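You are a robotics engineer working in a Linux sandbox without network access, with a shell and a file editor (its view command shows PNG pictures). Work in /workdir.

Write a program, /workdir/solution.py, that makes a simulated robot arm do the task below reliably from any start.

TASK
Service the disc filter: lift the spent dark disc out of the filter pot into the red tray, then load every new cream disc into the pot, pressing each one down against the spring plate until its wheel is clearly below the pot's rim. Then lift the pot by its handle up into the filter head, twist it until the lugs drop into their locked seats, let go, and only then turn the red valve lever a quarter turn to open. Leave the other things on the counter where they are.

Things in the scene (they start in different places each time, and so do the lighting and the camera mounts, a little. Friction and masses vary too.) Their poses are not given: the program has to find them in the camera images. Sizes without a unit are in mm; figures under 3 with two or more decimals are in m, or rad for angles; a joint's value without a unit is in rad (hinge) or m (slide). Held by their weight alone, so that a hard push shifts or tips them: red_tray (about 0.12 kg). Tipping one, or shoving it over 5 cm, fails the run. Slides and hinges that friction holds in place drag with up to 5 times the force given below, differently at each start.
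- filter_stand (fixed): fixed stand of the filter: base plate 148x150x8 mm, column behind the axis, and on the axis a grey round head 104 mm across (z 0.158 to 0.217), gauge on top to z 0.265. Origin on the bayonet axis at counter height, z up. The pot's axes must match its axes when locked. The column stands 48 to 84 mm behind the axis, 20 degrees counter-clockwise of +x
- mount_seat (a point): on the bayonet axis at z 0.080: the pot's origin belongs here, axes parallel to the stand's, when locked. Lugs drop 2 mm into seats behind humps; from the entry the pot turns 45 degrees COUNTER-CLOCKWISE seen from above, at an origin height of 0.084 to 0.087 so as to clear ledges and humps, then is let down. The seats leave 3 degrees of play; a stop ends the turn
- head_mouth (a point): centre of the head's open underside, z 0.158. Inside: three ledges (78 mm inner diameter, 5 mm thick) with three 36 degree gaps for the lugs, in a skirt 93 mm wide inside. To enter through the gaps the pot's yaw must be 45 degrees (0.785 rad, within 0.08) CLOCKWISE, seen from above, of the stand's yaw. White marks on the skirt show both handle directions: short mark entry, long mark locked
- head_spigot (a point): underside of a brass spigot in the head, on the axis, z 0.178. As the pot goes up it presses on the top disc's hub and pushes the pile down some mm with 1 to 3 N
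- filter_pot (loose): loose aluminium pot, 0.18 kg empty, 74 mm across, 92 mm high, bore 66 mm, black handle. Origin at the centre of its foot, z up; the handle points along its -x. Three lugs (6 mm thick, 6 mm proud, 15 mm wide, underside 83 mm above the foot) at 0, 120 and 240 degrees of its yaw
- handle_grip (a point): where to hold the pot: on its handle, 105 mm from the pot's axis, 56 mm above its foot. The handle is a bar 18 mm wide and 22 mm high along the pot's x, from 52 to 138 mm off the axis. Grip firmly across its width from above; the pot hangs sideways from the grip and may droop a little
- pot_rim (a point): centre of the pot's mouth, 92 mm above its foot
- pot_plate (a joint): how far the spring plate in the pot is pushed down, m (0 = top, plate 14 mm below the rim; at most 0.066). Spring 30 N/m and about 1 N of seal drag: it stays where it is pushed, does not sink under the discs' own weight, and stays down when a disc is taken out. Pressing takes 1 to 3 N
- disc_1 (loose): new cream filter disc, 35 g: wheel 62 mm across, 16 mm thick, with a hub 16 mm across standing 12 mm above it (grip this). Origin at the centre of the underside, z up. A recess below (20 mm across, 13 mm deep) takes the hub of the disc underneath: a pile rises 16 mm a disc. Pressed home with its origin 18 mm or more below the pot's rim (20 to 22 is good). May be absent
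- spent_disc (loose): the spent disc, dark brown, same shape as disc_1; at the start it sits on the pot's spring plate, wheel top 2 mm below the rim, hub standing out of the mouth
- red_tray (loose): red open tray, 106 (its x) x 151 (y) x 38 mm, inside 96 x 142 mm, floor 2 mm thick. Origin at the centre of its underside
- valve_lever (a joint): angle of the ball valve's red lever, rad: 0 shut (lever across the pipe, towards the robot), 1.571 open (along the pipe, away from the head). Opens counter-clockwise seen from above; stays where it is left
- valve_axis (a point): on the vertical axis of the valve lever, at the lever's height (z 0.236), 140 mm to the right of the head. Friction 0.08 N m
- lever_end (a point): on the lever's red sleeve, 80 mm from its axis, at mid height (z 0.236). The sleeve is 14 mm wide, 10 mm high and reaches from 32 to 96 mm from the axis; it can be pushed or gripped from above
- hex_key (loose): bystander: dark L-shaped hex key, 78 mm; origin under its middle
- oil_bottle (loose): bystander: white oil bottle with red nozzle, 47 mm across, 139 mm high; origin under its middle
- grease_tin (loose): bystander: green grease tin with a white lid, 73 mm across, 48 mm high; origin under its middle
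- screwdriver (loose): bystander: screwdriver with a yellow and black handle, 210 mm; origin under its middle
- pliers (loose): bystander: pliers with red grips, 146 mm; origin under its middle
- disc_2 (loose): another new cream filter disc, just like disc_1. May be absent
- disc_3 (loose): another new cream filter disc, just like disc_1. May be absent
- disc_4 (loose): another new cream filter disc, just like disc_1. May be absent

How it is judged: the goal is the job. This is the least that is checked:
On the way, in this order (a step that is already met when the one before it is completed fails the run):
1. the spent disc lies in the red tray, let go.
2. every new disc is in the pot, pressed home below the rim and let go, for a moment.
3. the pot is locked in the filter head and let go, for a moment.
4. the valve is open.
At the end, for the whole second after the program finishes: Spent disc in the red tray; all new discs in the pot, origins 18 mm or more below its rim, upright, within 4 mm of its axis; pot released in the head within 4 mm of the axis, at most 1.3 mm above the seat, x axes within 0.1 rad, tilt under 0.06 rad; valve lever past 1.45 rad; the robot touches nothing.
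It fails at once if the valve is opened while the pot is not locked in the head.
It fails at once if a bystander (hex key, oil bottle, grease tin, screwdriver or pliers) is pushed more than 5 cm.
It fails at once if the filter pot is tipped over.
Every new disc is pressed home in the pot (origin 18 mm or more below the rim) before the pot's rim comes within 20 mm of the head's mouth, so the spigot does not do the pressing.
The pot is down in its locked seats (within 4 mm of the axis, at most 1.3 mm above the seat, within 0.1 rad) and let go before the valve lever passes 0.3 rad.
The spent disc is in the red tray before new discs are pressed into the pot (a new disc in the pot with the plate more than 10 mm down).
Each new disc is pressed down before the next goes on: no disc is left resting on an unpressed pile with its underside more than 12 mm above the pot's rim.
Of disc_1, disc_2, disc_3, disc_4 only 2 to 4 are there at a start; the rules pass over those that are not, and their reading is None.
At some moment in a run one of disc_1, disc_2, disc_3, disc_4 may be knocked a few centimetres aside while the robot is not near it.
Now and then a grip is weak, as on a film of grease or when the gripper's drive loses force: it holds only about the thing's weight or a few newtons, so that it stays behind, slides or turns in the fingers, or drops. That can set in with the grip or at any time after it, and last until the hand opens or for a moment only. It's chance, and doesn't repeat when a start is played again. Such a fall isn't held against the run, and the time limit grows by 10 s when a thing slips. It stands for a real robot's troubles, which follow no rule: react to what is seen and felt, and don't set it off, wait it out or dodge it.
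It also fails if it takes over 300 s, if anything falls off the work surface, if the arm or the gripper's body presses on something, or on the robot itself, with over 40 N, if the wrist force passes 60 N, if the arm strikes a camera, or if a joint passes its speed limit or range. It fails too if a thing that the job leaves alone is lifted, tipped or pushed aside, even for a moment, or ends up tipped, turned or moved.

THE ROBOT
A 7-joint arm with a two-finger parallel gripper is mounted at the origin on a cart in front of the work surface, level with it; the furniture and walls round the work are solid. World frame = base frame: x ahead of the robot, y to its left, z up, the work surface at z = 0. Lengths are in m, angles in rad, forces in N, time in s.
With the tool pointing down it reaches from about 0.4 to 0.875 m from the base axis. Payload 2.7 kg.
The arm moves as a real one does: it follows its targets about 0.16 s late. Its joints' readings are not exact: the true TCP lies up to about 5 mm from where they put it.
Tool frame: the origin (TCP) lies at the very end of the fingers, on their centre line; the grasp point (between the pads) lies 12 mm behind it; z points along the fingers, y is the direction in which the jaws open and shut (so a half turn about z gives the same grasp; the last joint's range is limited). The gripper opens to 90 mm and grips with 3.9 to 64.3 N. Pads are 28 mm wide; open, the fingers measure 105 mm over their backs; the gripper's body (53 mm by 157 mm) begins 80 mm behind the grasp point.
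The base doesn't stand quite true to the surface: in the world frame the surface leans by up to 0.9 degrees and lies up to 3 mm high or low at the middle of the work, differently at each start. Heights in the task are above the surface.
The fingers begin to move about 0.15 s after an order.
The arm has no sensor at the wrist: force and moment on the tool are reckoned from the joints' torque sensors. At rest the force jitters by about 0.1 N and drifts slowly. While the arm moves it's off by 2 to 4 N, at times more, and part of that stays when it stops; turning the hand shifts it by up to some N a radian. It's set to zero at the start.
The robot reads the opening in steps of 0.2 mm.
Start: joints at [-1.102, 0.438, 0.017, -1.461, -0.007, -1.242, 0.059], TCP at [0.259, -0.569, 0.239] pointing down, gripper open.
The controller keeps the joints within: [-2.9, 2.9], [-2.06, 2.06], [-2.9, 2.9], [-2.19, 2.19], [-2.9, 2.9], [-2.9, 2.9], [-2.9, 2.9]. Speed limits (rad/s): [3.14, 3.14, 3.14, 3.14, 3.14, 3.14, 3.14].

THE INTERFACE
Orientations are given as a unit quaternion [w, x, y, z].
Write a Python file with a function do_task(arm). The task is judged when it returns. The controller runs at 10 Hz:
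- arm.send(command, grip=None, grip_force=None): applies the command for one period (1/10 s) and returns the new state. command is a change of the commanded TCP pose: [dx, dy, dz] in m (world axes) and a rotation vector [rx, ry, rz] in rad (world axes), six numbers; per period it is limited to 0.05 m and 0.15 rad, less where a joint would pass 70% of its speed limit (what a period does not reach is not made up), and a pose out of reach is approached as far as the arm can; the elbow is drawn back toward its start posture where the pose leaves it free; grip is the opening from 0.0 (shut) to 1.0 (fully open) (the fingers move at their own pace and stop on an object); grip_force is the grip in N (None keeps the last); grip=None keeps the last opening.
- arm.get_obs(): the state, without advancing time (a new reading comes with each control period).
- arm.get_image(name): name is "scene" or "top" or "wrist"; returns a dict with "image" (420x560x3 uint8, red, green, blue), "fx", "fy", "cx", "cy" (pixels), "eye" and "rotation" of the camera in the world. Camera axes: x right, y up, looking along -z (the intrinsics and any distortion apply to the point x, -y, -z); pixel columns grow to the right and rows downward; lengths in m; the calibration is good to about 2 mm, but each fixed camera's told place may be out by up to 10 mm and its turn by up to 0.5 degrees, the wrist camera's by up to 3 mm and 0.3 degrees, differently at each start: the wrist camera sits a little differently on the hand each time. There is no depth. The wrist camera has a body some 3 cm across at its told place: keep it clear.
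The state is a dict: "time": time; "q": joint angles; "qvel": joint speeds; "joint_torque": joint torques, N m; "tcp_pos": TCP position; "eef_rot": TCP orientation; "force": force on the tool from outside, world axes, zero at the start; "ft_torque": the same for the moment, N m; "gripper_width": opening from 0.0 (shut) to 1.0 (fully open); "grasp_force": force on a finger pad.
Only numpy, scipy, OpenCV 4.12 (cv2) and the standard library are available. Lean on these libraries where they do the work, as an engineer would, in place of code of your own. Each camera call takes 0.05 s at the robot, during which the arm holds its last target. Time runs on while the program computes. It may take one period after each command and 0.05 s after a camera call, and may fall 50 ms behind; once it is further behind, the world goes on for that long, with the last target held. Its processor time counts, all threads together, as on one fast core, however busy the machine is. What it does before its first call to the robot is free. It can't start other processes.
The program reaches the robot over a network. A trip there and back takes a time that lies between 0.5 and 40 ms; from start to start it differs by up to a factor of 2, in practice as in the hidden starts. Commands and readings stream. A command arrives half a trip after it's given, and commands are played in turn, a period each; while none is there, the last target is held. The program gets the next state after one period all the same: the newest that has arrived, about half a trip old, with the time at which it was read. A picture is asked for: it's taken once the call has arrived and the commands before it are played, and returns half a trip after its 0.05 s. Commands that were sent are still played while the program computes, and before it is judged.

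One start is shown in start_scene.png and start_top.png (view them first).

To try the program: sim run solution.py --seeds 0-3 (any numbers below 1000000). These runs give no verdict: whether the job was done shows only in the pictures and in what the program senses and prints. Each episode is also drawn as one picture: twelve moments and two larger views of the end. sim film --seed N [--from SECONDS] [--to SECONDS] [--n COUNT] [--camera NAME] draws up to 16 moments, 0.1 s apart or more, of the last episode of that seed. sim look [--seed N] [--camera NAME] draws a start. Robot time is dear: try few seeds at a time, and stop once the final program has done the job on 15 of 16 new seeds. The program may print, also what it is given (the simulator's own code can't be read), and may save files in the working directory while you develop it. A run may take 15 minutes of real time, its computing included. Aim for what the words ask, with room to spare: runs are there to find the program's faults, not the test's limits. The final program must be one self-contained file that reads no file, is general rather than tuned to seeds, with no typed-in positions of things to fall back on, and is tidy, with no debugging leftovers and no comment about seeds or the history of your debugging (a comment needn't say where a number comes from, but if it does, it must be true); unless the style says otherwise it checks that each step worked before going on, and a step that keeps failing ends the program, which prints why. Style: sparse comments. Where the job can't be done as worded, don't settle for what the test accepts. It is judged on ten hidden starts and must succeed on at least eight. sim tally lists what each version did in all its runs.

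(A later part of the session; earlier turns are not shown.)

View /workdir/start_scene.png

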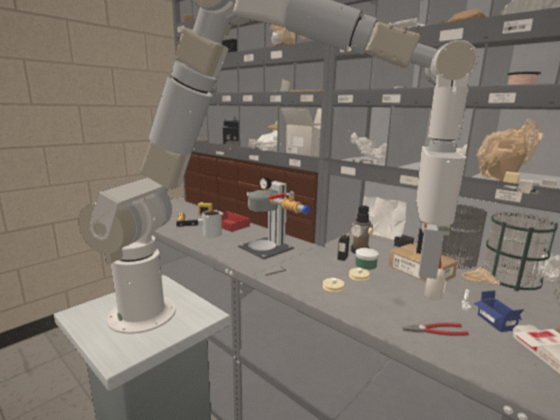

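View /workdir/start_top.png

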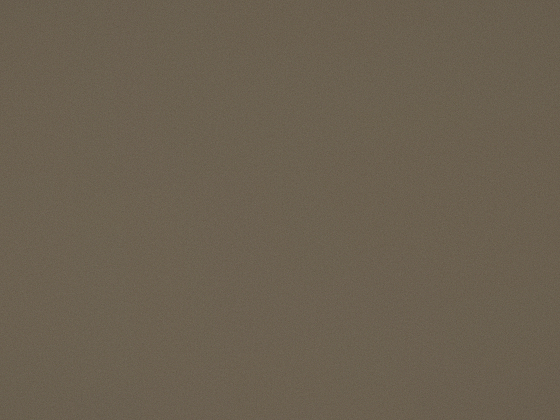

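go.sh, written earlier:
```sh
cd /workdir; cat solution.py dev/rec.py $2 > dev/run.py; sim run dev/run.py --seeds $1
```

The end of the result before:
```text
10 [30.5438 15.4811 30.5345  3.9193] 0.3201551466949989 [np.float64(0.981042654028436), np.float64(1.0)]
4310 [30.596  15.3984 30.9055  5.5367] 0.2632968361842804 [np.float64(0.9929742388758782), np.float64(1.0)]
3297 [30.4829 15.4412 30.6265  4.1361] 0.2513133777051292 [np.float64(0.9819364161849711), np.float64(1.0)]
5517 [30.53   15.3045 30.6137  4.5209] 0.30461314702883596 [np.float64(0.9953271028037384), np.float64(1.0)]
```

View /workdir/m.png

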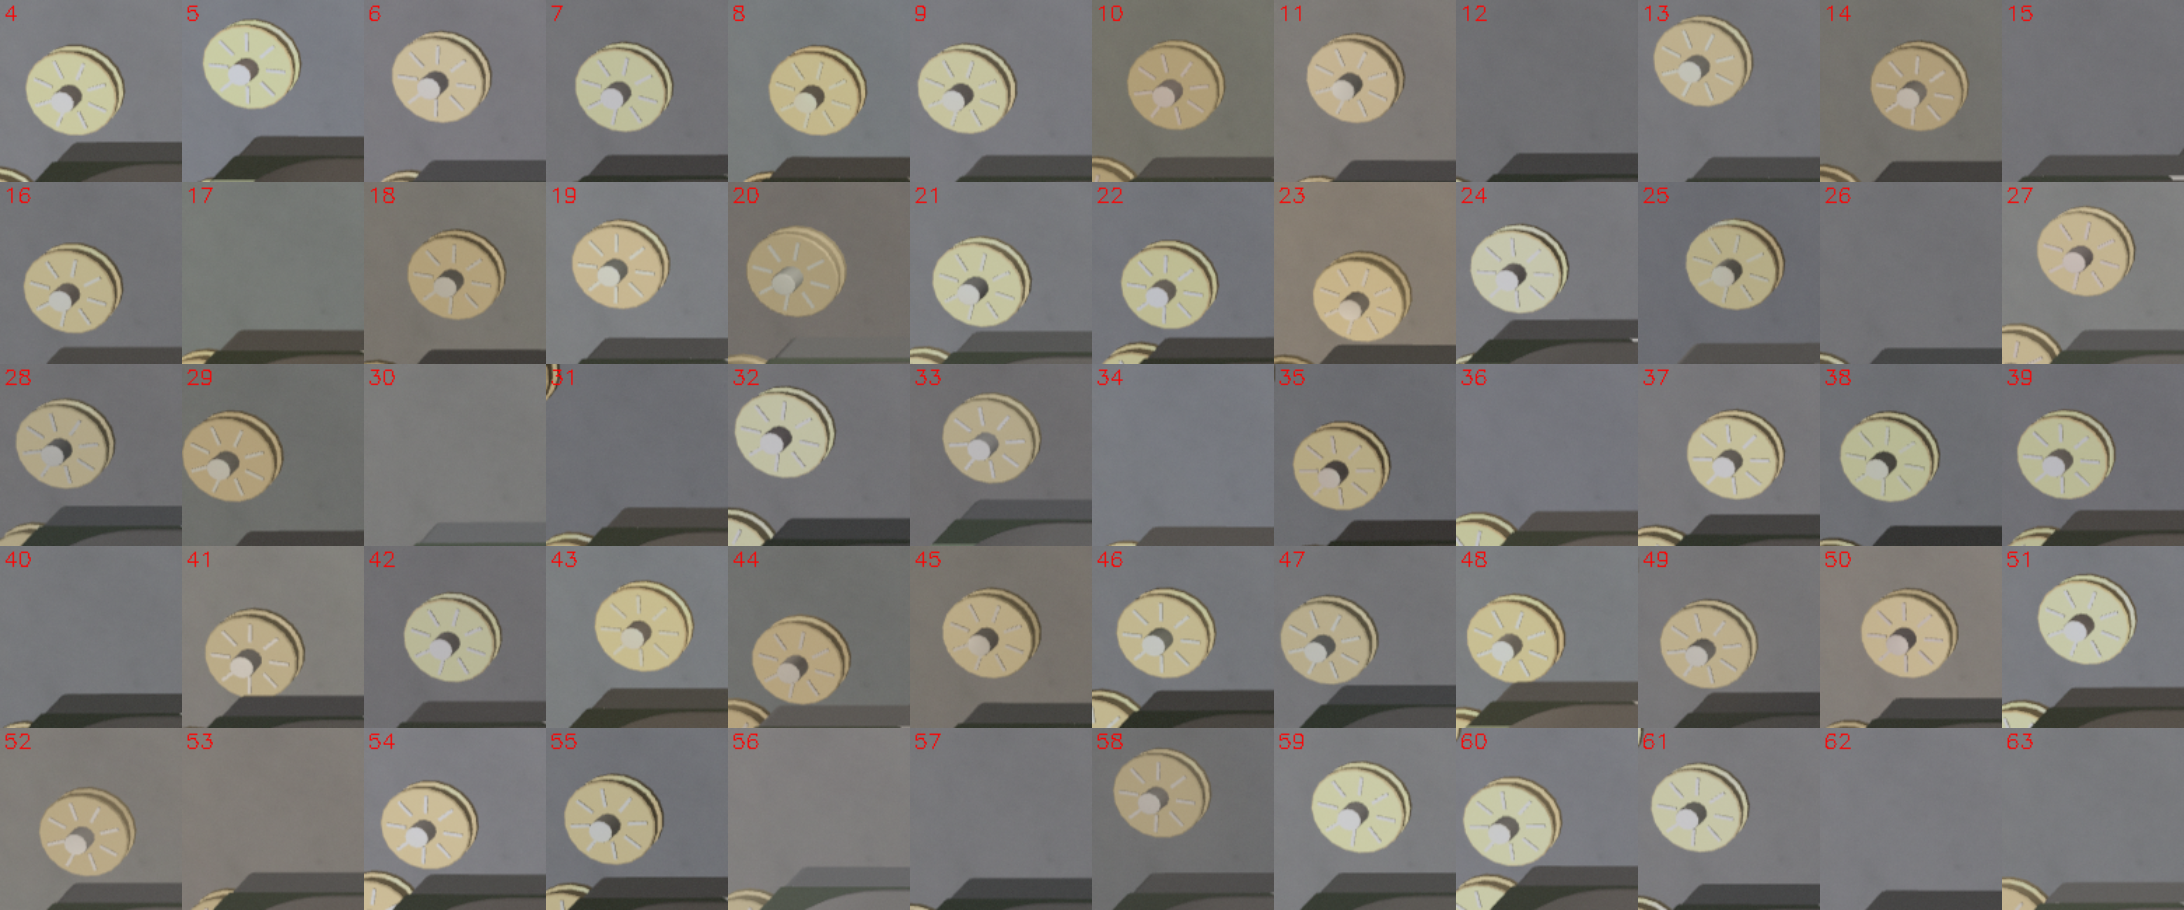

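```bash
cd /workdir; python3 - <<'E'
import sys;sys.path[:0]=['/workdir/dev']
from ed import Ed
a=open('/workdir/solution.py').read()
def between(x,y): return a[a.index(x):a.index(y)]
with Ed() as rep:
    rep("(r > 1.35 * b) & (r < 2.0 * g) & (g < 0.8 * level)","(r > 1.2 * b) & (r < 2.0 * g) & (g < level)")
    rep("(r + g > 2.24 * b) & (r + g < 3.0 * b) & (r < 1.18 * g) & (g > 0.9 * level)","(r + g < 3.2 * b) & ((g > 1.2 * level) | ((r + g > 2.3 * b) & (g > level)))")
    rep(between("def spot_discs","# ---------------------------------------------------------------- edge models"),'''def spot_discs(views, colour, near, span, heights):
    """Rough origins of the discs within `span` of `near`, from a pale hub and a wheel of the colour.

    Glare can wash out a cream disc's hub, so its bright outline counts too.
    """
    cell = 0.0015
    offsets = np.arange(-span - 0.035, span + 0.035, cell)
    xs, ys = np.meshgrid(near[0] + offsets, near[1] + offsets)
    face, hub = ring_kernel(0.014, 0.027, cell), ring_kernel(0, 0.0065, cell) - ring_kernel(0.009, 0.012, cell)
    outline = ring_kernel(0.027, 0.03, cell) - ring_kernel(0.031, 0.033, cell)
    layers = [(view, view.mask(colour).astype(np.float32), np.log(view.image + 8)) for view in views]
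    scores = []
    for z in heights:
        contrasts = []
        for view, mask, shade in layers:
            wheel_plane, hub_plane = (view.project(np.dstack([xs, ys, np.full_like(xs, z + h)]))
                                      for h in (WHEEL_TOP, HUB_TOP))
            contrast = cv2.filter2D(sample(shade, hub_plane)[..., 2], -1, hub)
            if colour == "cream":
                contrast = 0.5 * contrast + cv2.filter2D(sample(shade, wheel_plane)[..., 1], -1, outline)
            covered = cv2.filter2D(sample(mask, wheel_plane), -1, face) > 0.6
            contrasts.append(contrast * covered * sample(view.free, hub_plane))
        scores.append(np.min(contrasts, axis=0))
    score, layer = np.max(scores, axis=0), np.argmax(scores, axis=0)
    score[np.hypot(xs - near[0], ys - near[1]) > span] = 0
    origins = []
    while score.max() > 0.14:
        peak = np.unravel_index(score.argmax(), score.shape)
        origins.append(np.array([xs[peak], ys[peak], heights[layer[peak]]]))
        score[np.hypot(xs - xs[peak], ys - ys[peak]) < 0.05] = 0
    return origins


''')
    rep("np.arange(-int(outer / cell), int(outer / cell) + 1) * cell","np.arange(-22, 23) * cell")
    rep("BLUE, RED, WARM = (0, 0, 1), (1, -1, 0), (0.8, 0.7, -1.5)","BLUE, RED, CREAM = (0, 0, 1), (1, -1, 0), (0.6, 0.6, -0.5)")
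    rep(between("def hub_model","Edges = "),'''def hub_model(eye):
    return arc((0, 0, 0.0276), 0.0074, circle(32), BLUE)


def cream_top_model(eye):
    return np.vstack([hub_model(eye), arc((0, 0, 0.0154), 0.0305, circle(64), CREAM)])


def cream_model(eye):
    lower_flange = arc((0, 0, 0.0045), 0.0306, circle(64), CREAM)
    showing = lower_flange[:, :2] @ eye[:2] / 0.0306 - 0.0306 > 0.15 * eye[2]
    return np.vstack([cream_top_model(eye), lower_flange[showing]])


def brown_model(eye):
    wheel = arc((0, 0, 0), 0.0308, circle(64), (-1, 0, 0))
    wheel[:, 2] = np.where(wheel[:, :2] @ eye[:2] > 0.0308 ** 2, 0.0029, 0.0151)
    return np.vstack([hub_model(eye), wheel])


DISC_MODELS = {"cream": cream_model, "brown": brown_model}
DISC_IN_POT_MODELS = {"cream": cream_top_model, "brown": hub_model}

''')
    rep(between("    def discs_on_counter","    def survey"),'''    def discs_on_counter(self, views, colour, near=None, span=0.27):
        places = []
        for view in views:
            centre = self.counter(view.eye if near is None else near)
            for origin in spot_discs([view], colour, centre, span, [centre[2]]):
                found = fit(DISC_MODELS[colour], [view], upright(origin), LOOSE, (6, 4, 3))
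                place = found.pose[:3, 3]
                if (found.quality > 0.55 and abs(place[2] - origin[2]) < 0.025
                        and all(norm((place - other)[:2]) > 0.05 for other in places + [self.pot[:3, 3]])):
                    places.append(np.r_[place[:2], self.counter(place)[2]])
        return places

''')
    rep("fit(hub_model, views, rough,","fit(DISC_IN_POT_MODELS[colour], views, rough,")
    rep("fit(disc_model(colour), views, rough, LOOSE)","fit(DISC_MODELS[colour], views, rough, LOOSE, (5, 4, 3, 3))")
    rep('fit(disc_model("cream"), [view]','fit(cream_model, [view]')
    rep(between("        on_pot = near[2] > 0.05","        views.append(self.look_from(stations(place)[1]))"),'''        if near[2] > 0.05:
            origins = spot_discs(views, colour, near, 0.05, [near[2]]) or [near]
        else:
            origins = self.discs_on_counter(views, colour, near, 0.13)
        if not origins:
            return None
        place = min(origins, key=lambda origin: norm(origin - near))
''')
    rep('''        options = [hand(HANDLE_GRIP, 0, tilt) @ frame((0, 0, 0.012)) for tilt in (0.09, 0.06, 0.03, 0.2, 0.3, 0.4)]
''','''        options = [hand(HANDLE_GRIP - (out, 0, 0), 0, tilt) @ frame((0, 0, 0.012)) for out, tilt in
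                   ((0, 0.09), (0, 0.06), (0, 0.03), (0.007, -0.02), (0.011, -0.06), (0, 0.2), (0, 0.3), (0, 0.4))]
''')
    rep("hand((0.445, y, 0.36), 0, 0.25)","hand((0.43, y, 0.37), 0, 0.25)")
    rep('''        self.bottles = [xy for xy in nozzles if norm(xy - self.tray[:2, 3]) > 0.15]
''','''        self.bottles = [xy for xy in nozzles if xy[1] < apply(self.stand, VALVE)[1] - 0.15]
''')
E
cat > dev/chk.py <<'E'
import sys;sys.path[:0]=['/workdir/dev','/workdir']
from an import *
for k in sys.argv[1:]:
    L=load(k);vs=views(L);J=Job.__new__(Job);J.__dict__.update(L['state']);F=L['fits']
    J.pot=max([f for f in F if f[1]=='pot_model' and f[0]<=12],key=lambda f:f[5]*(f[4][0,3]>.38)*(f[4][1,3]>0)+f[0])[4]
    t=time.time();print('==',k,'spots',[len(spot_discs([v],'cream',J.counter(v.eye),.27,[0.002])) for v in vs[1:6]],np.round(J.discs_on_counter(vs[1:6],'cream'),3).tolist(),round(time.time()-t,2))
    seen=set()
    for f in F:
        if f[0]<=12 or (f[1],tuple(f[2])) in seen: continue
        seen.add((f[1],tuple(f[2])));V=[vs[i] for i in f[2]]
        if f[1]=='pot_model':
            J.pot=f[4]
            if len(V)==2 and V[0].tool[2,3]<.175 and abs(yaw_of(V[0].tool)-.9)<.05:
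                d=J.measure_disc(V,'cream',J.top_of_pot());print('   in pot',None if d is None else np.round(J.in_pot(d),4))
        elif f[1] in('model','cream_model') and len(V)==2:
            n=len(J.discs_on_counter(V[:1],'cream',f[4][:3,3],.13));d=J.measure_disc(V,'cream',f[4][:3,3]);print('   counter',n,show(f[4])[:5],None if d is None else show(d)[:5])
        elif f[1] in('model','cream_model') and f[4][2,3]>.08:
            h=fit(cream_model,V,f[3],(0.003, 0.0005, 0.002, 0.005, 0.02, 1e-4));print('   held',(difference(h.pose,f[4])*1e3).round(1),round(h.quality,2))
E
OMP_NUM_THREADS=1 python3 dev/chk.py 10 4310 5517 3297 3702
```

```text
== 10 spots [6, 5, 2, 0, 0] [[0.542, -0.39, -0.001], [0.548, -0.285, -0.0], [0.423, -0.369, 0.0], [0.448, -0.259, 0.001]] 0.55
   counter 3 [ 448.   -258.16    0.83    4.03   11.58] [ 447.96 -258.53    0.47   -3.97   11.73]
   held [ 0.4  0.8  1.2  6.7 -5.1 -0.1] 0.73
   in pot [0.0006 0.0213]
   counter 2 [ 549.05 -283.33   -0.41    4.81    9.43] [ 548.78 -283.3     0.1     4.43   14.64]
   held [ 0.2  0.3  0.8  0.6 -0.5 -0. ] 0.9
   in pot [0.0006 0.0209]
   counter 0 [ 468.47 -377.52   -0.1     4.55   11.18] [ 468.49 -377.55   -0.14    7.18    9.34]
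   held [ 0.1  0.2  0.8 -1.4 -0.3  0. ] 0.93
   in pot [0.0016 0.0213]
   counter 1 [ 542.14 -390.08   -0.86    5.68   11.58] [ 542.1  -390.34   -0.94   -1.27   11.76]
   held [ 0.2  0.2  0.7 -0.5  0.3  0. ] 0.93
   in pot [0.0008 0.0208]
== 4310 spots [5, 5, 2, 0, 0] [[0.435, -0.362, 0.001], [0.425, -0.254, 0.001], [0.557, -0.274, 0.0], [0.549, -0.38, 0.001]] 0.44
   counter 2 [ 424.88 -253.14    1.36   -1.8    14.61] [ 425.05 -253.33    1.3    -6.25    8.53]
   held [ 0.2  0.4  0.9 -0.2 -0.7  0. ] 0.93
   in pot [0.0004 0.0209]
   counter 1 [ 517.87 -212.6     0.06    3.01   16.21] [ 517.95 -212.64    0.18    4.49   15.03]
   held [-0.1 -0.3 -0.2 -7.4  2.9 -0.5] 0.98
   in pot [0.0011 0.0214]
   counter 1 [ 434.7  -361.61    1.33   -2.91   15.24] [ 434.86 -361.78    1.39   -8.48   10.81]
   held [ 0.2  0.3  0.9 -1.1  0.2  0. ] 0.95
   in pot [0.0005 0.0209]
   counter 1 [ 548.91 -380.16    0.05   -2.39   14.86] [ 549.15 -380.18    0.38   -4.6     8.55]
   held [ 0.2  0.4  0.9  1.3 -0.3 -0. ] 0.96
   in pot [0.0005 0.0208]
== 5517 spots [3, 4, 2, 1, 0] [[0.535, -0.388, -0.004], [0.436, -0.377, -0.004]] 0.42
   counter 2 [ 436.27 -377.38   -4.42    7.99   -1.7 ] [ 436.32 -376.86   -3.77   19.07   -0.78]
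   held [0.1 0.2 0.6 0.8 1.6 0. ] 0.93
   in pot [0.0007 0.0215]
   counter 1 [ 506.43 -352.61   -3.88    6.68    0.01] [ 506.65 -351.99   -2.95   21.98   -0.91]
   held [ 0.1  0.2  0.6  1.  -0.6 -0. ] 0.92
   in pot [0.0006 0.0213]
== 3297 spots [5, 4, 2, 0, 0] [[0.452, -0.258, -0.003], [0.551, -0.276, -0.001], [0.43, -0.364, -0.004]] 0.42
   counter 3 [ 453.05 -258.22   -3.23    1.95  -15.56] [ 453.05 -258.28   -2.9    -1.92  -16.35]
   held [ 0.1  0.3  0.8 -1.5 -0.8 -0. ] 0.94
   in pot [0.0004 0.0209]
   counter 1 [ 407.29 -295.88   -4.     -0.87  -13.67] [ 407.29 -295.94   -3.9    -2.72  -14.74]
   held [ 0.1  0.3  0.8 -0.2  0.1 -0. ] 0.94
   in pot [0.0005 0.0208]
   counter 1 [ 549.78 -277.33   -1.73   -0.52  -13.23] [ 549.75 -277.5    -1.83   -4.14  -13.65]
   held [ 0.1  0.4  0.9 -0.3  1.9  0. ] 0.93
   in pot [0.0004 0.0206]
== 3702 spots [5, 3, 3, 0, 0] [[0.44, -0.37, -0.002], [0.426, -0.243, -0.001], [0.535, -0.39, -0.002]] 0.43
```

```bash
cd /workdir; python3 - <<'E'
import sys;sys.path[:0]=['/workdir/dev','/workdir']
from an import *
L=load(10);vs=views(L);v=vs[27];n=np.array([.4685,-.3775,0]);out=[]
for o in spot_discs([v],'cream',n,.13,[0]):
    f=fit(cream_model,[v],upright(o),LOOSE,(6,4,3));print(o,show(f.pose),f.quality);out.append(overlay(v,cream_model,f.pose,s=1))
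out+=[overlay(v,cream_model,upright(n),s=1),np.dstack([v.mask('cream')*255]*3)]
L=load(3702);vs=views(L);v=vs[1]
for o in spot_discs([v],'cream',np.r_[v.eye[:2],0],.27,[0]):
    f=fit(cream_model,[v],upright(o),LOOSE,(6,4,3));print(o,show(f.pose),f.quality)
mont(out)
E
```

View /workdir/m.png

```text
[ 0.4955 -0.382   0.    ] [ 494.04 -380.57    7.86   26.16   11.47   -0.  ] 0.1553398058252427
[ 0.6952 -0.4616  0.    ] [ 702.   -462.14    0.12  133.53 -173.04   -0.01] 0.17708333333333334
[ 0.4402 -0.3701  0.    ] [ 440.25 -369.62    1.68   20.19    2.29    0.  ] 1.0
[ 0.4252 -0.2411  0.    ] [ 426.13 -243.05    7.27    6.92    6.98   -0.  ] 1.0
[ 0.5362 -0.3911  0.    ] [ 534.57 -390.25    4.41   15.36   16.43    0.  ] 1.0
[ 0.6517 -0.2561  0.    ] [ 627.03 -272.77  102.45   48.53  -79.04   -0.04] 0.5789473684210527
```

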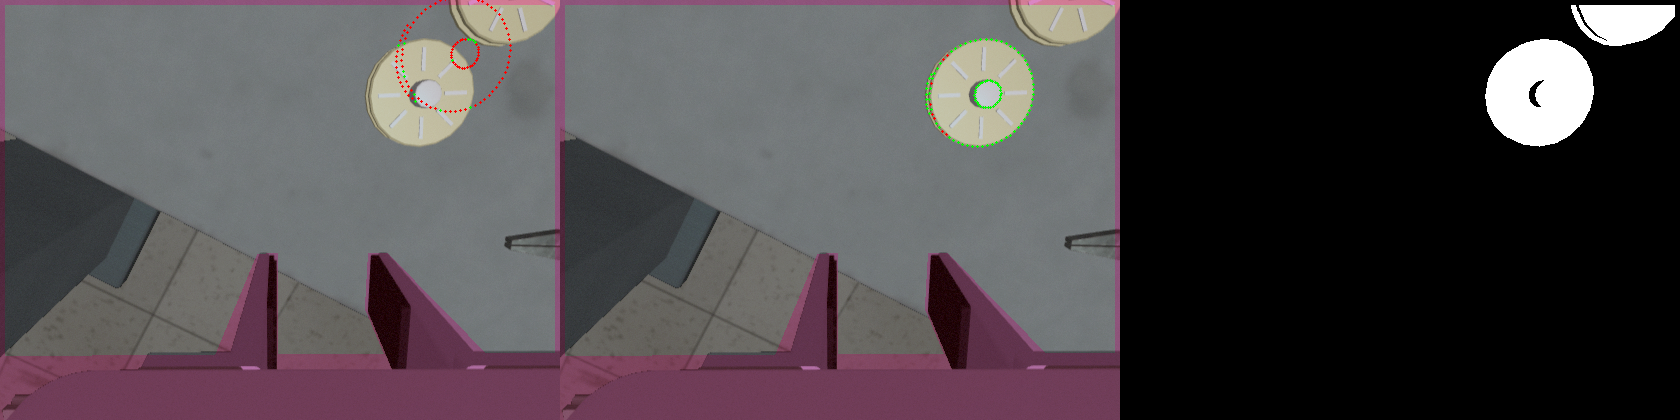

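```bash
cd /workdir; python3 - <<'E'
import sys;sys.path[:0]=['/workdir/dev']
from ed import Ed
with Ed() as rep:
    rep("None, method)","None, method, borderMode=cv2.BORDER_REPLICATE)")
    rep('''        level = np.percentile(g[::4, ::4][self.free[::4, ::4] > 0], 65)
''','''        level = self.level
''')
    rep('''FULL_OPENING / 2)
''','''FULL_OPENING / 2)
        self.level = np.percentile(self.image[::4, ::4, 1][self.free[::4, ::4] > 0], 65)    # of the counter
''')
    rep('''    layers = [(view, view.mask(colour).astype(np.float32), np.log(view.image + 8)) for view in views]
''','''    floor = 0.8 if colour == "cream" else 0.1
    layers = [(view, view.mask(colour).astype(np.float32), np.log(np.maximum(view.image, floor * view.level) + 8))
              for view in views]
''')
    rep("ys - ys[peak]) < 0.05] = 0","ys - ys[peak]) < 0.025] = 0")
    rep("while score.max() > 0.14:","while score.max() > 0.13:")
    rep('''"""Rough origins of the discs within `span` of `near`, from a pale hub and a wheel of the colour.

    Glare can wash out a cream disc's hub, so its bright outline counts too.''','''"""Likely origins of discs within `span` of `near`, best first: a pale hub on a wheel of the colour.

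    Glare can wash out a cream disc's hub, so its bright outline counts too.''')
    rep("rough = upright(min(origins, key=lambda origin: norm(origin - near)))","rough = upright(origins[0])")
    rep("0.05, [near[2]]) or [near]","0.05, [near[2]])[:1] or [near]")
    rep("0.021, 0.0197","0.0205, 0.0195")
    rep('''        for x, y, _ in spot_discs([view], "brown", view.eye, 0.24, [RIM - 0.018]):''','''        for x, y, _ in spot_discs([view], "brown", view.eye, 0.24, [RIM - 0.018])[:3]:''')
E
OMP_NUM_THREADS=1 python3 dev/chk.py 10 4310 5517 3297 3702 | grep -v held | cut -c1-150
time bash dev/go.sh 5,32,52,23 | tee dev/out.txt; python3 dev/an.py $(grep -oP 'log \K\d+' dev/out.txt) | grep -v survey
```

```text
== 10 spots [5, 5, 2, 0, 0] [[0.542, -0.39, -0.001], [0.548, -0.285, -0.0], [0.423, -0.369, 0.0], [0.448, -0.259, 0.001]] 0.47
   counter 3 [ 448.   -258.16    0.83    4.03   11.58] [ 447.96 -258.53    0.47   -3.97   11.73]
   in pot [0.0006 0.0213]
   counter 2 [ 549.05 -283.33   -0.41    4.81    9.43] [ 548.78 -283.3     0.1     4.43   14.64]
   in pot [0.0006 0.0209]
   counter 1 [ 468.47 -377.52   -0.1     4.55   11.18] [ 468.49 -377.55   -0.14    7.18    9.34]
   in pot [0.0016 0.0213]
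   counter 1 [ 542.14 -390.08   -0.86    5.68   11.58] [ 542.1  -390.34   -0.94   -1.27   11.76]
   in pot [0.0008 0.0208]
== 4310 spots [5, 5, 2, 0, 0] [[0.435, -0.362, 0.001], [0.425, -0.254, 0.001], [0.557, -0.274, 0.0], [0.549, -0.38, 0.001]] 0.41
   counter 2 [ 424.88 -253.14    1.36   -1.8    14.61] [ 425.05 -253.33    1.3    -6.25    8.53]
   in pot [0.0004 0.0209]
   counter 1 [ 517.87 -212.6     0.06    3.01   16.21] [ 517.95 -212.64    0.18    4.49   15.03]
   in pot [0.0011 0.0214]
   counter 1 [ 434.7  -361.61    1.33   -2.91   15.24] [ 434.86 -361.78    1.39   -8.48   10.81]
   in pot [0.0005 0.0209]
   counter 1 [ 548.91 -380.16    0.05   -2.39   14.86] [ 549.15 -380.18    0.38   -4.6     8.55]
   in pot [0.0005 0.0208]
== 5517 spots [3, 4, 2, 1, 0] [[0.535, -0.388, -0.004], [0.436, -0.377, -0.004]] 0.4
   counter 1 [ 436.27 -377.38   -4.42    7.99   -1.7 ] [ 436.32 -376.86   -3.77   19.07   -0.78]
   in pot [0.0007 0.0215]
   counter 1 [ 506.43 -352.61   -3.88    6.68    0.01] [ 506.65 -351.99   -2.95   21.98   -0.91]
   in pot [0.0006 0.0213]
== 3297 spots [4, 4, 2, 0, 0] [[0.452, -0.258, -0.003], [0.551, -0.276, -0.001], [0.43, -0.364, -0.004]] 0.4
   counter 3 [ 453.05 -258.22   -3.23    1.95  -15.56] [ 453.08 -258.21   -2.99    1.81  -17.9 ]
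   in pot [0.0004 0.0209]
   counter 1 [ 407.29 -295.88   -4.     -0.87  -13.67] [ 407.29 -295.94   -3.9    -2.72  -14.74]
   in pot [0.0005 0.0208]
   counter 1 [ 549.78 -277.33   -1.73   -0.52  -13.23] [ 549.75 -277.5    -1.83   -4.14  -13.65]
   in pot [0.0004 0.0206]
== 3702 spots [4, 3, 3, 0, 0] [[0.426, -0.243, -0.001], [0.44, -0.37, -0.002], [0.535, -0.39, -0.002]] 0.4
seed 5: ran (181.88 s, 2.51 s of it while the program computed)
  peaks (forces smoothed over 0.04 s; joint_speed as a share of its limit): {'wrist_N': 12.31, 'joint_speed': 0.65}
  printed:
      9.8 s  find the things: done
     24.9 s  calibrate: done
     39.3 s  take out the spent disc: done
             disc 17.5 mm below the rim, 1.7 mm off the axis
             disc 19.9 mm below the rim, 1.7 mm off the axis
     70.7 s  load disc 1 of 3: done
             disc 20.9 mm below the rim, 0.8 mm off the axis
     96.8 s  load disc 2 of 3: done
             disc 20.8 mm below the rim, 0.8 mm off the axis
    122.5 s  load disc 3 of 3: done
    133.6 s  lock the pot: the grip has gone weak
             pot 0.1 mm above its seat, turned -0.001 rad from it
    165.1 s  lock the pot: done
             lever at 1.56 rad
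    180.5 s  open the valve: done
    log 3702
seed 32: ran (185.87 s, 2.9 s of it while the program computed)
  peaks (forces smoothed over 0.04 s; joint_speed as a share of its limit): {'wrist_N': 10.36, 'joint_speed': 0.66}
  printed:
      9.4 s  find the things: done
     24.9 s  calibrate: done
     39.2 s  take out the spent disc: done
             disc 20.7 mm below the rim, 0.9 mm off the axis
     63.4 s  load disc 1 of 4: done
             disc 20.8 mm below the rim, 0.8 mm off the axis
     87.9 s  load disc 2 of 4: done
             disc 20.8 mm below the rim, 1.0 mm off the axis
    113.1 s  load disc 3 of 4: done
             disc 20.8 mm below the rim, 0.9 mm off the axis
    138.0 s  load disc 4 of 4: done
             pot -0.2 mm above its seat, turned -0.001 rad from it
    169.6 s  lock the pot: done
             lever at 1.56 rad
    184.5 s  open the valve: done
    log 2162
seed 52: ran (163.15 s, 2.61 s of it while the program computed)
  peaks (forces smoothed over 0.04 s; joint_speed as a share of its limit): {'wrist_N': 11.5, 'joint_speed': 0.66}
  printed:
      9.4 s  find the things: done
     24.3 s  calibrate: done
     39.0 s  take out the spent disc: done
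             disc 21.4 mm below the rim, 0.6 mm off the axis
     64.1 s  load disc 1 of 3: done
             disc 21.5 mm below the rim, 0.9 mm off the axis
     89.6 s  load disc 2 of 3: done
             disc 21.6 mm below the rim, 0.9 mm off the axis
    115.2 s  load disc 3 of 3: done
             pot 0.0 mm above its seat, turned -0.001 rad from it
    146.9 s  lock the pot: done
             lever at 1.56 rad
    161.8 s  open the valve: done
    log 2390
seed 23: ran (185.39 s, 3.17 s of it while the program computed)
  peaks (forces smoothed over 0.04 s; joint_speed as a share of its limit): {'wrist_N': 12.98, 'joint_speed': 0.67}
  printed:
      9.4 s  find the things: done
     24.9 s  calibrate: done
     39.4 s  take out the spent disc: done
             disc 22.2 mm below the rim, 1.0 mm off the axis
     63.5 s  load disc 1 of 4: done
             disc 21.7 mm below the rim, 0.8 mm off the axis
     88.1 s  load disc 2 of 4: done
             disc 22.1 mm below the rim, 1.0 mm off the axis
    113.2 s  load disc 3 of 4: done
             disc 21.9 mm below the rim, 1.0 mm off the axis
    138.2 s  load disc 4 of 4: done
             pot 0.6 mm above its seat, turned -0.000 rad from it
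    169.2 s  lock the pot: done
             lever at 1.56 rad
    184.0 s  open the valve: done
    log 3092
seed 5 drawn, picture: /workdir/pics/film_18_5.png
seed 23 drawn, picture: /workdir/pics/film_18_23.png
seed 32 drawn, picture: /workdir/pics/film_18_32.png
seed 52 drawn, picture: /workdir/pics/film_18_52.png
4 run
== 3702 cal [ 0.1  2.4 -0.4 -0.8 -1.  -1.3  1.3 -2.2 -0.7  2.1  4.9] stand [493.48  25.22   0.06  12.69  -4.31  -0.11] tray [585.67 364.79   1.57] bottles [[0.606, -0.505]]
 q [('crea', 0.9), ('crea', 0.87), ('hand', 0.89)]
  31s True F2 lat0.2/0.2 | 37s True F2 lat1.3/0.5 | 48s True F3 lat0.2/0.2 | 57s True F3 lat2.2/0.1 | 66s True F3 lat0.8/0.3 | 79s True F4 lat0.4/0.2 | 89s True F4 lat2.2/0.1 | 105s True F2 lat0.3/0.2 | 115s True F5 lat2.2/0.1 | 130s True F3 lat0.2/0.1 | 133s True F4 lat0.8/0.8 | 141s True F3 lat0.4/0.1 | 151s True F3 lat2.5/0.3 | 155s True F5 lat2.5/2.5 | 159s True F3 lat1.3/0.3 | 170s True F2 lat1.2/1.2 | 173s True F13 lat0.3/0.2
  |q|max [1.19 0.74 0.5  2.17 0.42 1.39 2.51]
== 2162 cal [ 0.8  0.2  1.5  0.2  1.8 -2.4  1.5 -4.7  1.3  1.9  3.5] stand [523.02  82.85   3.23   0.6  -12.15   0.03] tray [578.42 309.33   1.58] bottles [[0.597, -0.502]]
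 q [('crea', 0.9), ('crea', 0.88), ('crea', 0.87), ('crea', 0.87), ('crea', 0.88), ('hand', 0.89)]
  31s True F2 lat0.3/0.3 | 36s True F3 lat1.2/0.2 | 47s True F3 lat0.3/0.3 | 56s True F3 lat2.2/0.1 | 71s True F2 lat0.3/0.2 | 80s True F4 lat2.2/0.1 | 96s True F3 lat0.3/0.2 | 106s True F3 lat2.3/0.1 | 121s True F2 lat0.3/0.2 | 130s True F4 lat2.4/0.1 | 145s True F4 lat0.5/0.1 | 156s True F3 lat2.7/0.3 | 160s True F3 lat2.4/2.2 | 164s True F3 lat1.5/0.8 | 174s True F2 lat1.0/1.0 | 177s True F8 lat0.5/0.5
  |q|max [1.16 0.74 0.44 2.13 0.44 1.39 2.19]
== 2390 cal [ 0.9 -1.1 -2.5  1.2  0.6  1.6  2.  -2.9 -0.8  2.   4.8] stand [515.82  83.13  -0.29   2.85   0.65  -0.12] tray [578.81 375.12   1.57] bottles [[0.598, -0.499]]
 q [('crea', 0.89), ('crea', 0.63), ('crea', 0.87), ('crea', 0.89), ('crea', 0.83), ('crea', 0.88), ('crea', 0.88), ('crea', 0.88), ('crea', 0.86), ('hand', 0.89)]
  31s True F2 lat0.3/0.1 | 36s True F2 lat0.9/0.1 | 47s True F2 lat0.3/0.2 | 56s True F4 lat2.3/0.1 | 73s True F4 lat0.4/0.2 | 82s True F2 lat2.4/0.1 | 98s True F3 lat0.3/0.2 | 108s True F6 lat2.3/0.1 | 122s True F3 lat0.5/0.1 | 133s True F2 lat2.3/0.2 | 137s True F5 lat2.3/1.8 | 141s True F4 lat1.6/0.8 | 152s True F4 lat1.1/1.1 | 154s True F9 lat0.3/0.3
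  |q|max [1.22 0.75 0.48 2.12 0.44 1.39 2.31]
== 3092 cal [ 0.6 -1.   2.3  1.9 -2.  -0.4  1.5 -2.8 -0.9  2.1  4.7] stand [520.4   71.8    2.8   -8.37  -8.81  -0.07] tray [583.79 360.62   1.49] bottles [[0.614, -0.501]]
 q [('crea', 0.86), ('crea', 0.89), ('crea', 0.89), ('crea', 0.88), ('crea', 0.88), ('crea', 0.89), ('crea', 0.86), ('hand', 0.89)]
  31s True F3 lat0.3/0.3 | 36s True F2 lat0.4/0.2 | 47s True F3 lat0.6/0.2 | 56s True F3 lat2.4/0.1 | 71s True F2 lat0.3/0.2 | 80s True F3 lat2.4/0.1 | 96s True F2 lat0.3/0.2 | 106s True F4 lat2.3/0.1 | 121s True F2 lat0.3/0.2 | 131s True F3 lat2.4/0.1 | 146s True F2 lat0.2/0.1 | 155s True F4 lat2.5/0.2 | 160s True F6 lat2.3/2.0 | 163s True F4 lat1.6/0.8 | 174s True F4 lat1.0/1.0 | 176s True F9 lat0.3/0.3
  |q|max [1.14 0.74 0.47 2.13 0.44 1.39 2.34]

real	3m8.159s
user	0m0.026s
sys	0m0.011s
```

```bash
cd /workdir; python3 - <<'E'
import sys;sys.path[:0]=['/workdir/dev','/workdir']
from an import *
L=load(3702);a,b,_,_=L['feels'][3];steps(L,a-14,a-11);steps(L,b-12,b+2)
for f in L['fits']:
    if 17<=f[0]<=22: print(f[0],f[1],f[2],show(f[3]),show(f[4]),round(f[5],2))
E
cat > dev/inj_disc.py <<'E'

PLAN=PLAN_
_S=dict(armed=None,n=0)
_pk0=Job.pick_disc
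def _pick(s,d):
    r=_pk0(s,d);_S['armed']=PLAN.pop(0) if PLAN else None;_S['job']=s;return r
Job.pick_disc=_pick
def _stop(s): raise SystemExit
Job.lock_pot=lambda s:None
Job.open_valve=lambda s:None
class _Arm:
    def __init__(s,a):s.a=a;s.get_obs=a.get_obs;s.get_image=a.get_image
    def send(s,c,grip=None,grip_force=None):
        if grip: _S['armed']=None;_S['n']=0
        if _S['armed']:
            j=_S['job'];p=j.robot.pose[:3,3];r=norm(p[:2]-j.pot[:2,3]);dy=p[1]-j.stand[1,3]
            if dict(leave=r>.012,leave2=r>.05,high=p[2]>.24,cross=dy>.06,beside=r<.08 and p[2]<.16,near=r<.035,over=r<.004 and p[2]<.14)[_S['armed']]:
                print('INJECT',_S['armed'],round(j.robot.obs['time'],1),p.round(3));_S['armed']=None;_S['n']=4;grip=.25
        elif _S['n']:
            _S['n']-=1
            if _S['n']==0:grip=0.
        return s.a.send(c,grip=grip,grip_force=grip_force)
_d2=do_task
def do_task(arm):_d2(_Arm(arm))
E
sed "s/PLAN_/['leave',None,'high','cross',None,'near',None,'over']/" dev/inj_disc.py > dev/i3.py
sed "s/PLAN_/['leave2',None,'over','beside',None,'near']/" dev/inj_disc.py > dev/i4.py
sed "s/PLAN_/[('under','hidden'),('turn','hidden')]/" dev/inj_pot.py > dev/i1.py
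bash dev/go.sh 7 dev/i3.py; bash dev/go.sh 9 dev/i4.py; bash dev/go.sh 4 dev/i1.py
```

```text
55.2 [392.  314.3 148.1] [ -8.8 -11.6  -2.1   4.2  -3.8   0.8] [ 0.2 -7.1  1.2] [-2.08  0.23  1.37] 15.4 7 [0. 0. 0.]
55.3 [400.5 325.2 149.9] [-12.8 -16.1  -2.8   4.   -2.1   0.7] [-1.  -5.5 -1.7] [-1.6  -0.    1.04] 15.4 7 [0. 0. 0.]
55.4 [409.1 336.  151.7] [-14.7 -17.5  -3.2   5.   -0.4  -0.7] [-0.7 -4.7  0.6] [-1.4   0.4   0.94] 15.4 7 [0. 0. 0.]
59.2 [423.2 354.5 107.5] [-0.  -0.1  3.2 -0.2  0.  -0. ] [ 0.3 -4.6  0.7] [-1.36  0.13  0.91] 15.4 7 [0. 0. 0.]
59.3 [423.2 354.5 105.6] [-0.  -0.1  3.2 -0.2  0.  -0. ] [ 0.4 -4.4  0.4] [-1.35  0.06  0.9 ] 15.4 7 [0. 0. 0.]
59.4 [423.2 354.5 103.7] [-0.  -0.1  3.2 -0.2  0.  -0. ] [-0.2 -5.2 -0.1] [-1.67  0.07  1.11] 15.4 7 [0. 0. 0.]
59.5 [423.2 354.6 101.8] [-0.  -0.1  3.2 -0.2  0.  -0. ] [-1.  -5.4  0.6] [-1.64  0.5   1.11] 15.4 7 [0. 0. 0.]
59.6 [423.2 354.6  99.9] [-0.  -0.1  3.2 -0.2  0.  -0. ] [ 0.1 -4.4  1. ] [-1.35  0.26  0.92] 15.4 7 [0. 0. 0.]
59.7 [423.2 354.6  98. ] [-0.  -0.1  3.2 -0.2  0.  -0. ] [-0.8 -4.8  1.2] [-1.46  0.56  1.  ] 15.4 7 [0. 0. 0.]
59.8 [423.2 354.6  96.3] [-0.  -0.1  3.1 -0.2  0.  -0. ] [-1.3 -3.4  0.4] [-1.01  0.53  0.71] 15.4 7 [0. 0. 0.]
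59.9 [423.2 354.7  95. ] [-0.  -0.1  2.6 -0.2 -0.  -0. ] [-0.9 -3.   1.8] [-0.88  0.5   0.62] 15.7 7 [0. 0. 0.]
60.0 [423.2 354.7  94.4] [ 0.1  0.   1.7  0.  -0.2 -0. ] [-0.6 -2.4  2.3] [-0.71  0.52  0.51] 15.7 7 [0. 0. 0.]
60.1 [423.2 354.7  94.2] [ 0.   0.   0.8 -0.1 -0.1 -0. ] [-0.3 -2.7  1.5] [-0.81  0.23  0.56] 15.7 7 [0. 0. 0.]
60.2 [423.2 354.7  94.2] [ 0.  -0.   0.2 -0.1 -0.1 -0. ] [ 0.  -3.1  1.8] [-0.94  0.2   0.65] 15.7 7 [0. 0. 0.]
60.3 [423.2 354.7  94.2] [ 0.  -0.   0.  -0.1 -0.1 -0. ] [-0.2 -3.4  2.6] [-1.02  0.42  0.72] 15.7 7 [0. 0. 0.]
60.4 [423.2 354.7  94.2] [-0.  -0.1 -0.1 -0.1 -0.1 -0. ] [-0.3 -3.5  2.3] [-1.03  0.45  0.75] 15.7 7 [0. 0. 0.]
60.5 [423.2 354.7  94.2] [-0.1 -0.2 -0.1 -0.2  0.  -0. ] [-0.6 -3.8  2.1] [-1.1   0.48  0.74] 16.6 0 [0. 0. 0.]
17 cream_model [15, 16] [ 424.48 -242.6    -6.62    0.      0.      0.  ] [ 424.24 -240.91   -2.28    8.55   -3.68   -0.  ] 0.9
18 cream_model [17] [377.48 296.35 125.66  14.22   0.81   0.9 ] [377.18 296.31 125.86  20.33  -1.37   0.9 ] 0.92
18 cream_model [17] [377.48 296.35 119.66  14.22   0.81   0.9 ] [377.17 296.28 125.76  20.36  -1.59   0.9 ] 0.92
18 pot_model [17] [424.45 357.42   3.94  15.13   0.31  -0.82] [422.83 355.85   3.95  14.77   0.26  -0.83] 1.0
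20 pot_model [18, 19] [422.83 355.85   3.95  14.77   0.26  -0.83] [421.5  357.84   3.93  13.69  -0.15  -0.79] 0.98
20 cream_top_model [18, 19] [419.48 356.22  73.92  13.69  -0.15  -0.79] [419.79 357.1   78.48  13.69  -0.15  -0.79] 0.97
22 pot_model [20, 21] [421.5  357.84   3.93  13.69  -0.15  -0.79] [421.52 357.79   3.96  13.17  -0.26  -0.79] 0.99
22 cream_top_model [20, 21] [419.5  356.21  73.95  13.17  -0.26  -0.79] [419.81 356.94  76.08  13.17  -0.26  -0.79] 0.98
seed 7: ran (69.18 s, 2.22 s of it while the program computed)
  peaks (forces smoothed over 0.04 s; joint_speed as a share of its limit): {'wrist_N': 1.44, 'joint_speed': 0.66}
  printed:
      9.4 s  find the things: done
     24.4 s  calibrate: done
    INJECT leave 34.3 [0.474 0.32  0.146]
     35.1 s  take out the spent disc: it slipped out of the fingers
     47.8 s  take out the spent disc: cannot find the disc the right way up
     57.1 s  take out the spent disc: cannot find the disc the right way up
     66.5 s  take out the spent disc: cannot find the disc the right way up
    Stopped, could not take out the spent disc: cannot find the disc the right way up
    log 4714
seed 7 drawn, picture: /workdir/pics/film_19_7.png
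1 run
seed 9: ran (100.52 s, 2.5 s of it while the program computed)
  peaks (forces smoothed over 0.04 s; joint_speed as a share of its limit): {'wrist_N': 10.14, 'joint_speed': 0.66}
  printed:
      9.8 s  find the things: done
     24.9 s  calibrate: done
    INJECT leave2 35.0 [0.485 0.32  0.137]
     35.8 s  take out the spent disc: it slipped out of the fingers
     40.3 s  take out the spent disc: done
             disc 21.1 mm below the rim, 0.8 mm off the axis
     65.0 s  load disc 1 of 2: done
    INJECT over 83.2 [0.424 0.312 0.14 ]
     84.0 s  load disc 2 of 2: it slipped out of the fingers
             disc 10.1 mm below the rim, 0.5 mm off the axis
             disc 20.1 mm below the rim, 1.4 mm off the axis
     98.9 s  load disc 2 of 2: done
     98.9 s  lock the pot: done
     98.9 s  open the valve: done
    log 1813
seed 9 drawn, picture: /workdir/pics/film_20_9.png
1 run
seed 4: ran (87.94 s, 1.53 s of it while the program computed)
  peaks (forces smoothed over 0.04 s; joint_speed as a share of its limit): {'wrist_N': 3.59, 'joint_speed': 0.65}
  printed:
      9.8 s  find the things: done
     24.8 s  calibrate: done
    INJECT under hidden 42.6
     55.7 s  lock the pot: the pot does not go up into the head
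    INJECT turn hidden 79.0
             pot 0.9 mm above its seat, turned -0.008 rad from it
     86.6 s  lock the pot: done
    log 3031
seed 4 drawn, picture: /workdir/pics/film_21_4.png
1 run
```

```bash
cd /workdir; python3 - <<'E'
import sys;sys.path[:0]=['/workdir/dev','/workdir']
from an import *
L=load(4714);vs=views(L);L2=load(1813);v2=views(L2)
mont([overlay(v,None,None,s=1) for v in vs[14:19]+v2[14:16]+v2[-7:-5]],n=3)
E
```

View /workdir/m.png

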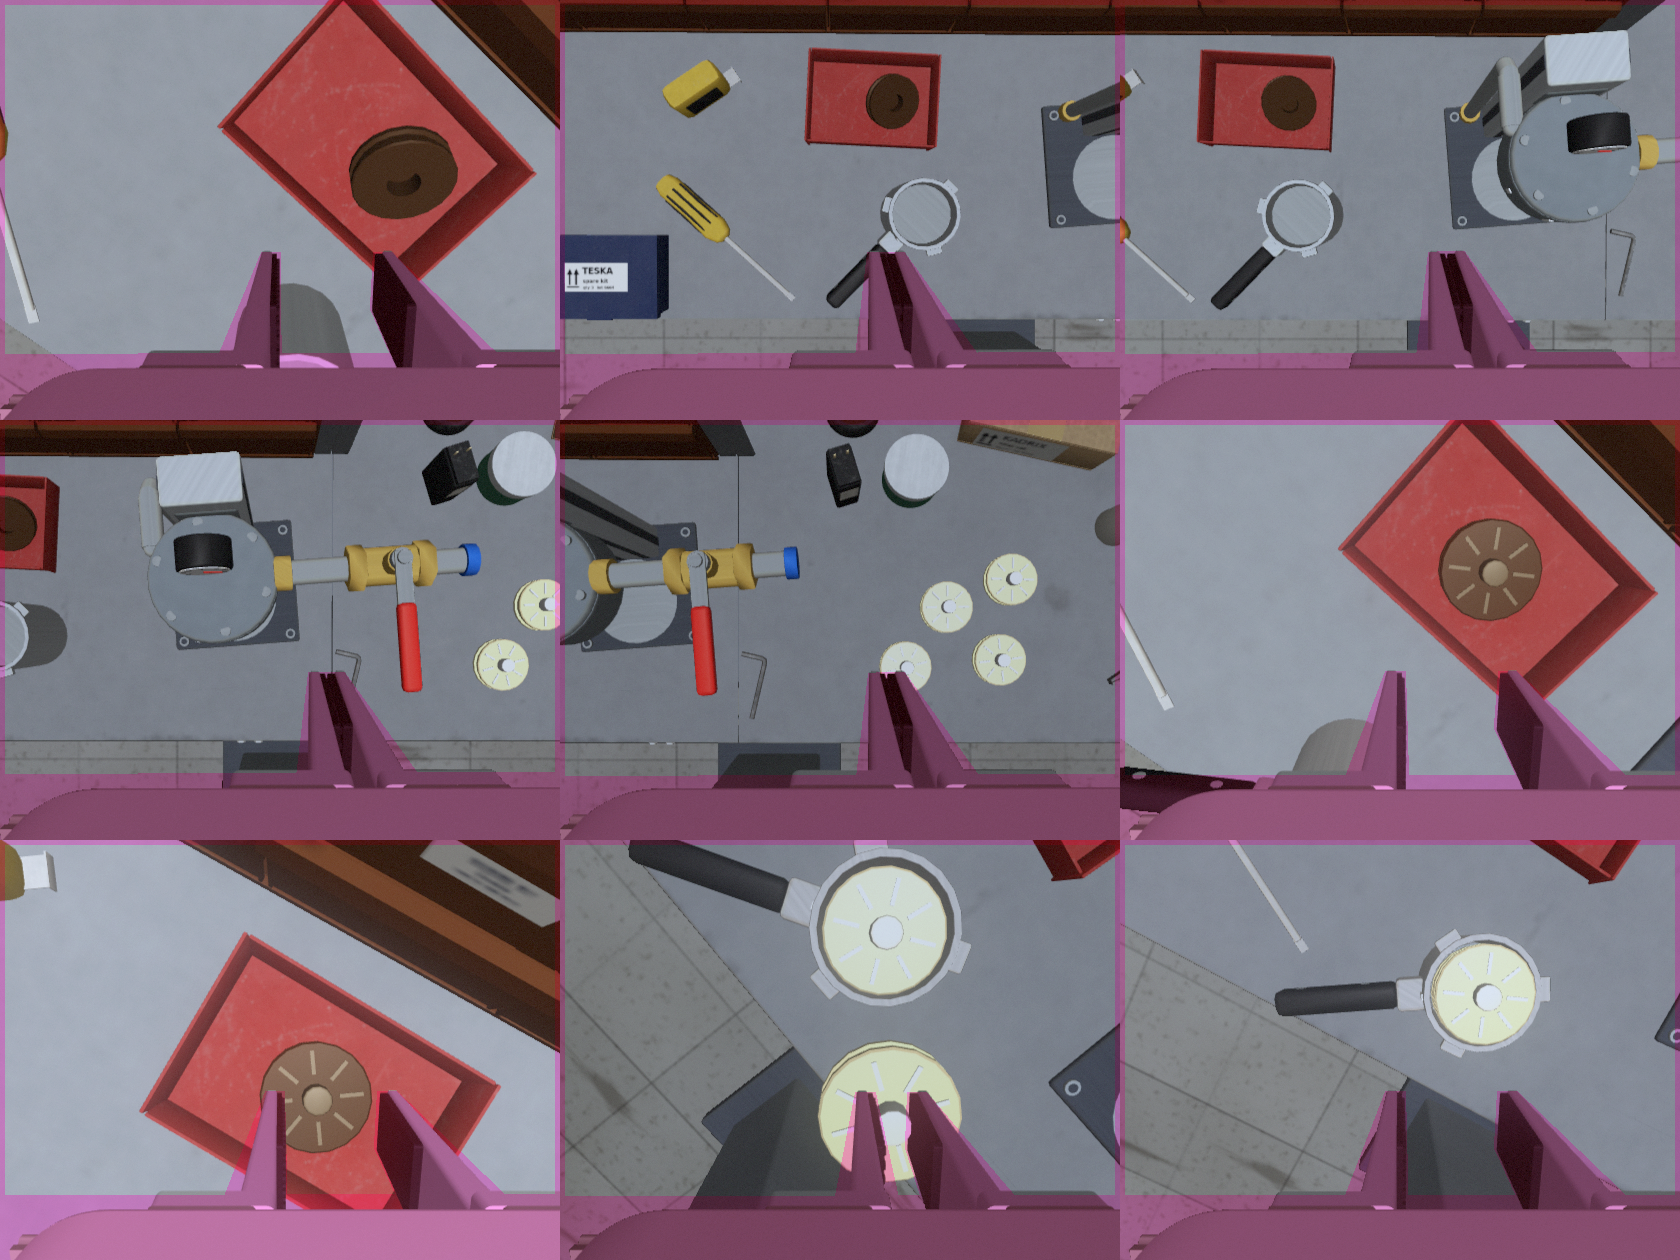

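```bash
cd /workdir; python3 - <<'E'
import sys;sys.path[:0]=['/workdir/dev']
from ed import Ed
a=open('/workdir/solution.py').read()
def between(x,y): return a[a.index(x):a.index(y)]
with Ed() as rep:
    rep("(r > 1.2 * b) & (r < 2.0 * g) & (g < level)","(r > 1.2 * b) & (r < 2.0 * g) & (g > 1.04 * b) & (g < level)")
    rep(between("    def remove_spent_disc","    def load_disc"),'''    def remove_spent_disc(self):
        robot = self.robot
        disc = self.find_disc("brown")
        floor = self.counter(self.tray[:2, 3] - (0.005, 0))

        def descent(yaw, tilt):
            return [hand(floor + (0, 0, z + 0.03 * tilt), yaw, tilt) for z in (0.025, 0.135)]

        low, over = self.roomiest(descent, 0.5, (0, 0.1, 0.2, 0.3))
        try:
            self.pick_disc(disc)
            self.travel(over)
            robot.move(raised(low, 0.012), speed=0.2)
            robot.feel(low, speed=0.025, limit=9)
        except Slip as slip:
            print(f"         {slip}")
        finally:
            self.lost_disc()
        self.let_go(0.034)
        view = self.look_from(raised(over, 0.02) @ frame((-0.05, 0, 0)))
        blobs = view.bars("brown", floor[2] + 0.018, (0.05, 0.08), (0.015, 0.08))
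        if not any((abs(apply(inv(self.tray), blob[:3, 3])[:2]) < (0.049, 0.026)).all() for blob in blobs):
            raise Failure("the disc is not in the tray")

''')
    rep("robot.feel(self.over_pot(HUB_TOP - PRESS_DEPTH), speed","robot.feel(self.over_pot(HUB_TOP - PRESS_DEPTH - 0.001), speed")
E
python3 - <<'E'
import sys;sys.path[:0]=['/workdir/dev','/workdir']
from an import *
for k in (10,4310,5517,3297,3702,2162,2390,3092,4714,1813):
    L=load(k);vs=views(L);tr=L['state']['tray'];r=[]
    for i in range(12,min(20,len(vs))):
        for b in vs[i].bars("brown",.02,(0.05, 0.08), (0.015, 0.08)):
            p=apply(inv(tr),b[:3,3])
            if norm(p[:2])<.09:r.append((i,(p[:2]*1e3).round().tolist()))
    pot=[f for f in L['fits'] if f[1]=='pot_model' and f[0]==12][0][4]
    print(k,r,len(spot_discs(vs[12:14],'brown',pot[:3,3],.045,pot[2,3]+np.array([.074]))))
E
sed "s/PLAN_/['leave','high','cross',None,'near',None,'beside']/" dev/inj_disc.py > dev/i3.py; bash dev/go.sh 7 dev/i3.py
```

```text
10 [(16, [1.0, 3.0]), (19, [-12.0, 20.0])] 1
4310 [(14, [1.0, 4.0]), (18, [-5.0, 12.0])] 1
5517 [(14, [1.0, 5.0])] 1
3297 [(14, [1.0, 5.0]), (18, [-18.0, 18.0])] 1
3702 [(14, [1.0, 6.0]), (18, [-0.0, 8.0])] 1
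2162 [(14, [1.0, 5.0]), (17, [-17.0, 21.0]), (18, [1.0, 6.0]), (19, [-17.0, 21.0])] 1
2390 [(14, [1.0, 4.0]), (18, [1.0, 8.0])] 1
3092 [(14, [1.0, 4.0]), (18, [-5.0, 9.0])] 1
4714 [(14, [-27.0, -4.0]), (15, [-24.0, -5.0]), (16, [-21.0, -4.0]), (17, [-34.0, -5.0])] 1
1813 [(14, [3.0, 1.0]), (15, [1.0, -1.0]), (19, [-4.0, 10.0])] 1
seed 7: ran (89.3 s, 2.71 s of it while the program computed)
  peaks (forces smoothed over 0.04 s; joint_speed as a share of its limit): {'wrist_N': 10.73, 'joint_speed': 0.66}
  printed:
      9.4 s  find the things: done
     24.6 s  calibrate: done
    INJECT leave 34.5 [0.475 0.32  0.147]
             it slipped out of the fingers
     37.8 s  take out the spent disc: done
     48.0 s  load disc 1 of 4: it slipped out of the fingers
    INJECT high 58.3 [ 0.416 -0.238  0.247]
     59.1 s  load disc 1 of 4: it slipped out of the fingers
     60.5 s  load disc 1 of 4: there is no room for the hand
    INJECT cross 85.9 [0.417 0.14  0.3  ]
     86.7 s  load disc 1 of 4: it slipped out of the fingers
    Stopped, could not load disc 1 of 4: it slipped out of the fingers
    log 4714
seed 7 drawn, picture: /workdir/pics/film_22_7.png
1 run
```

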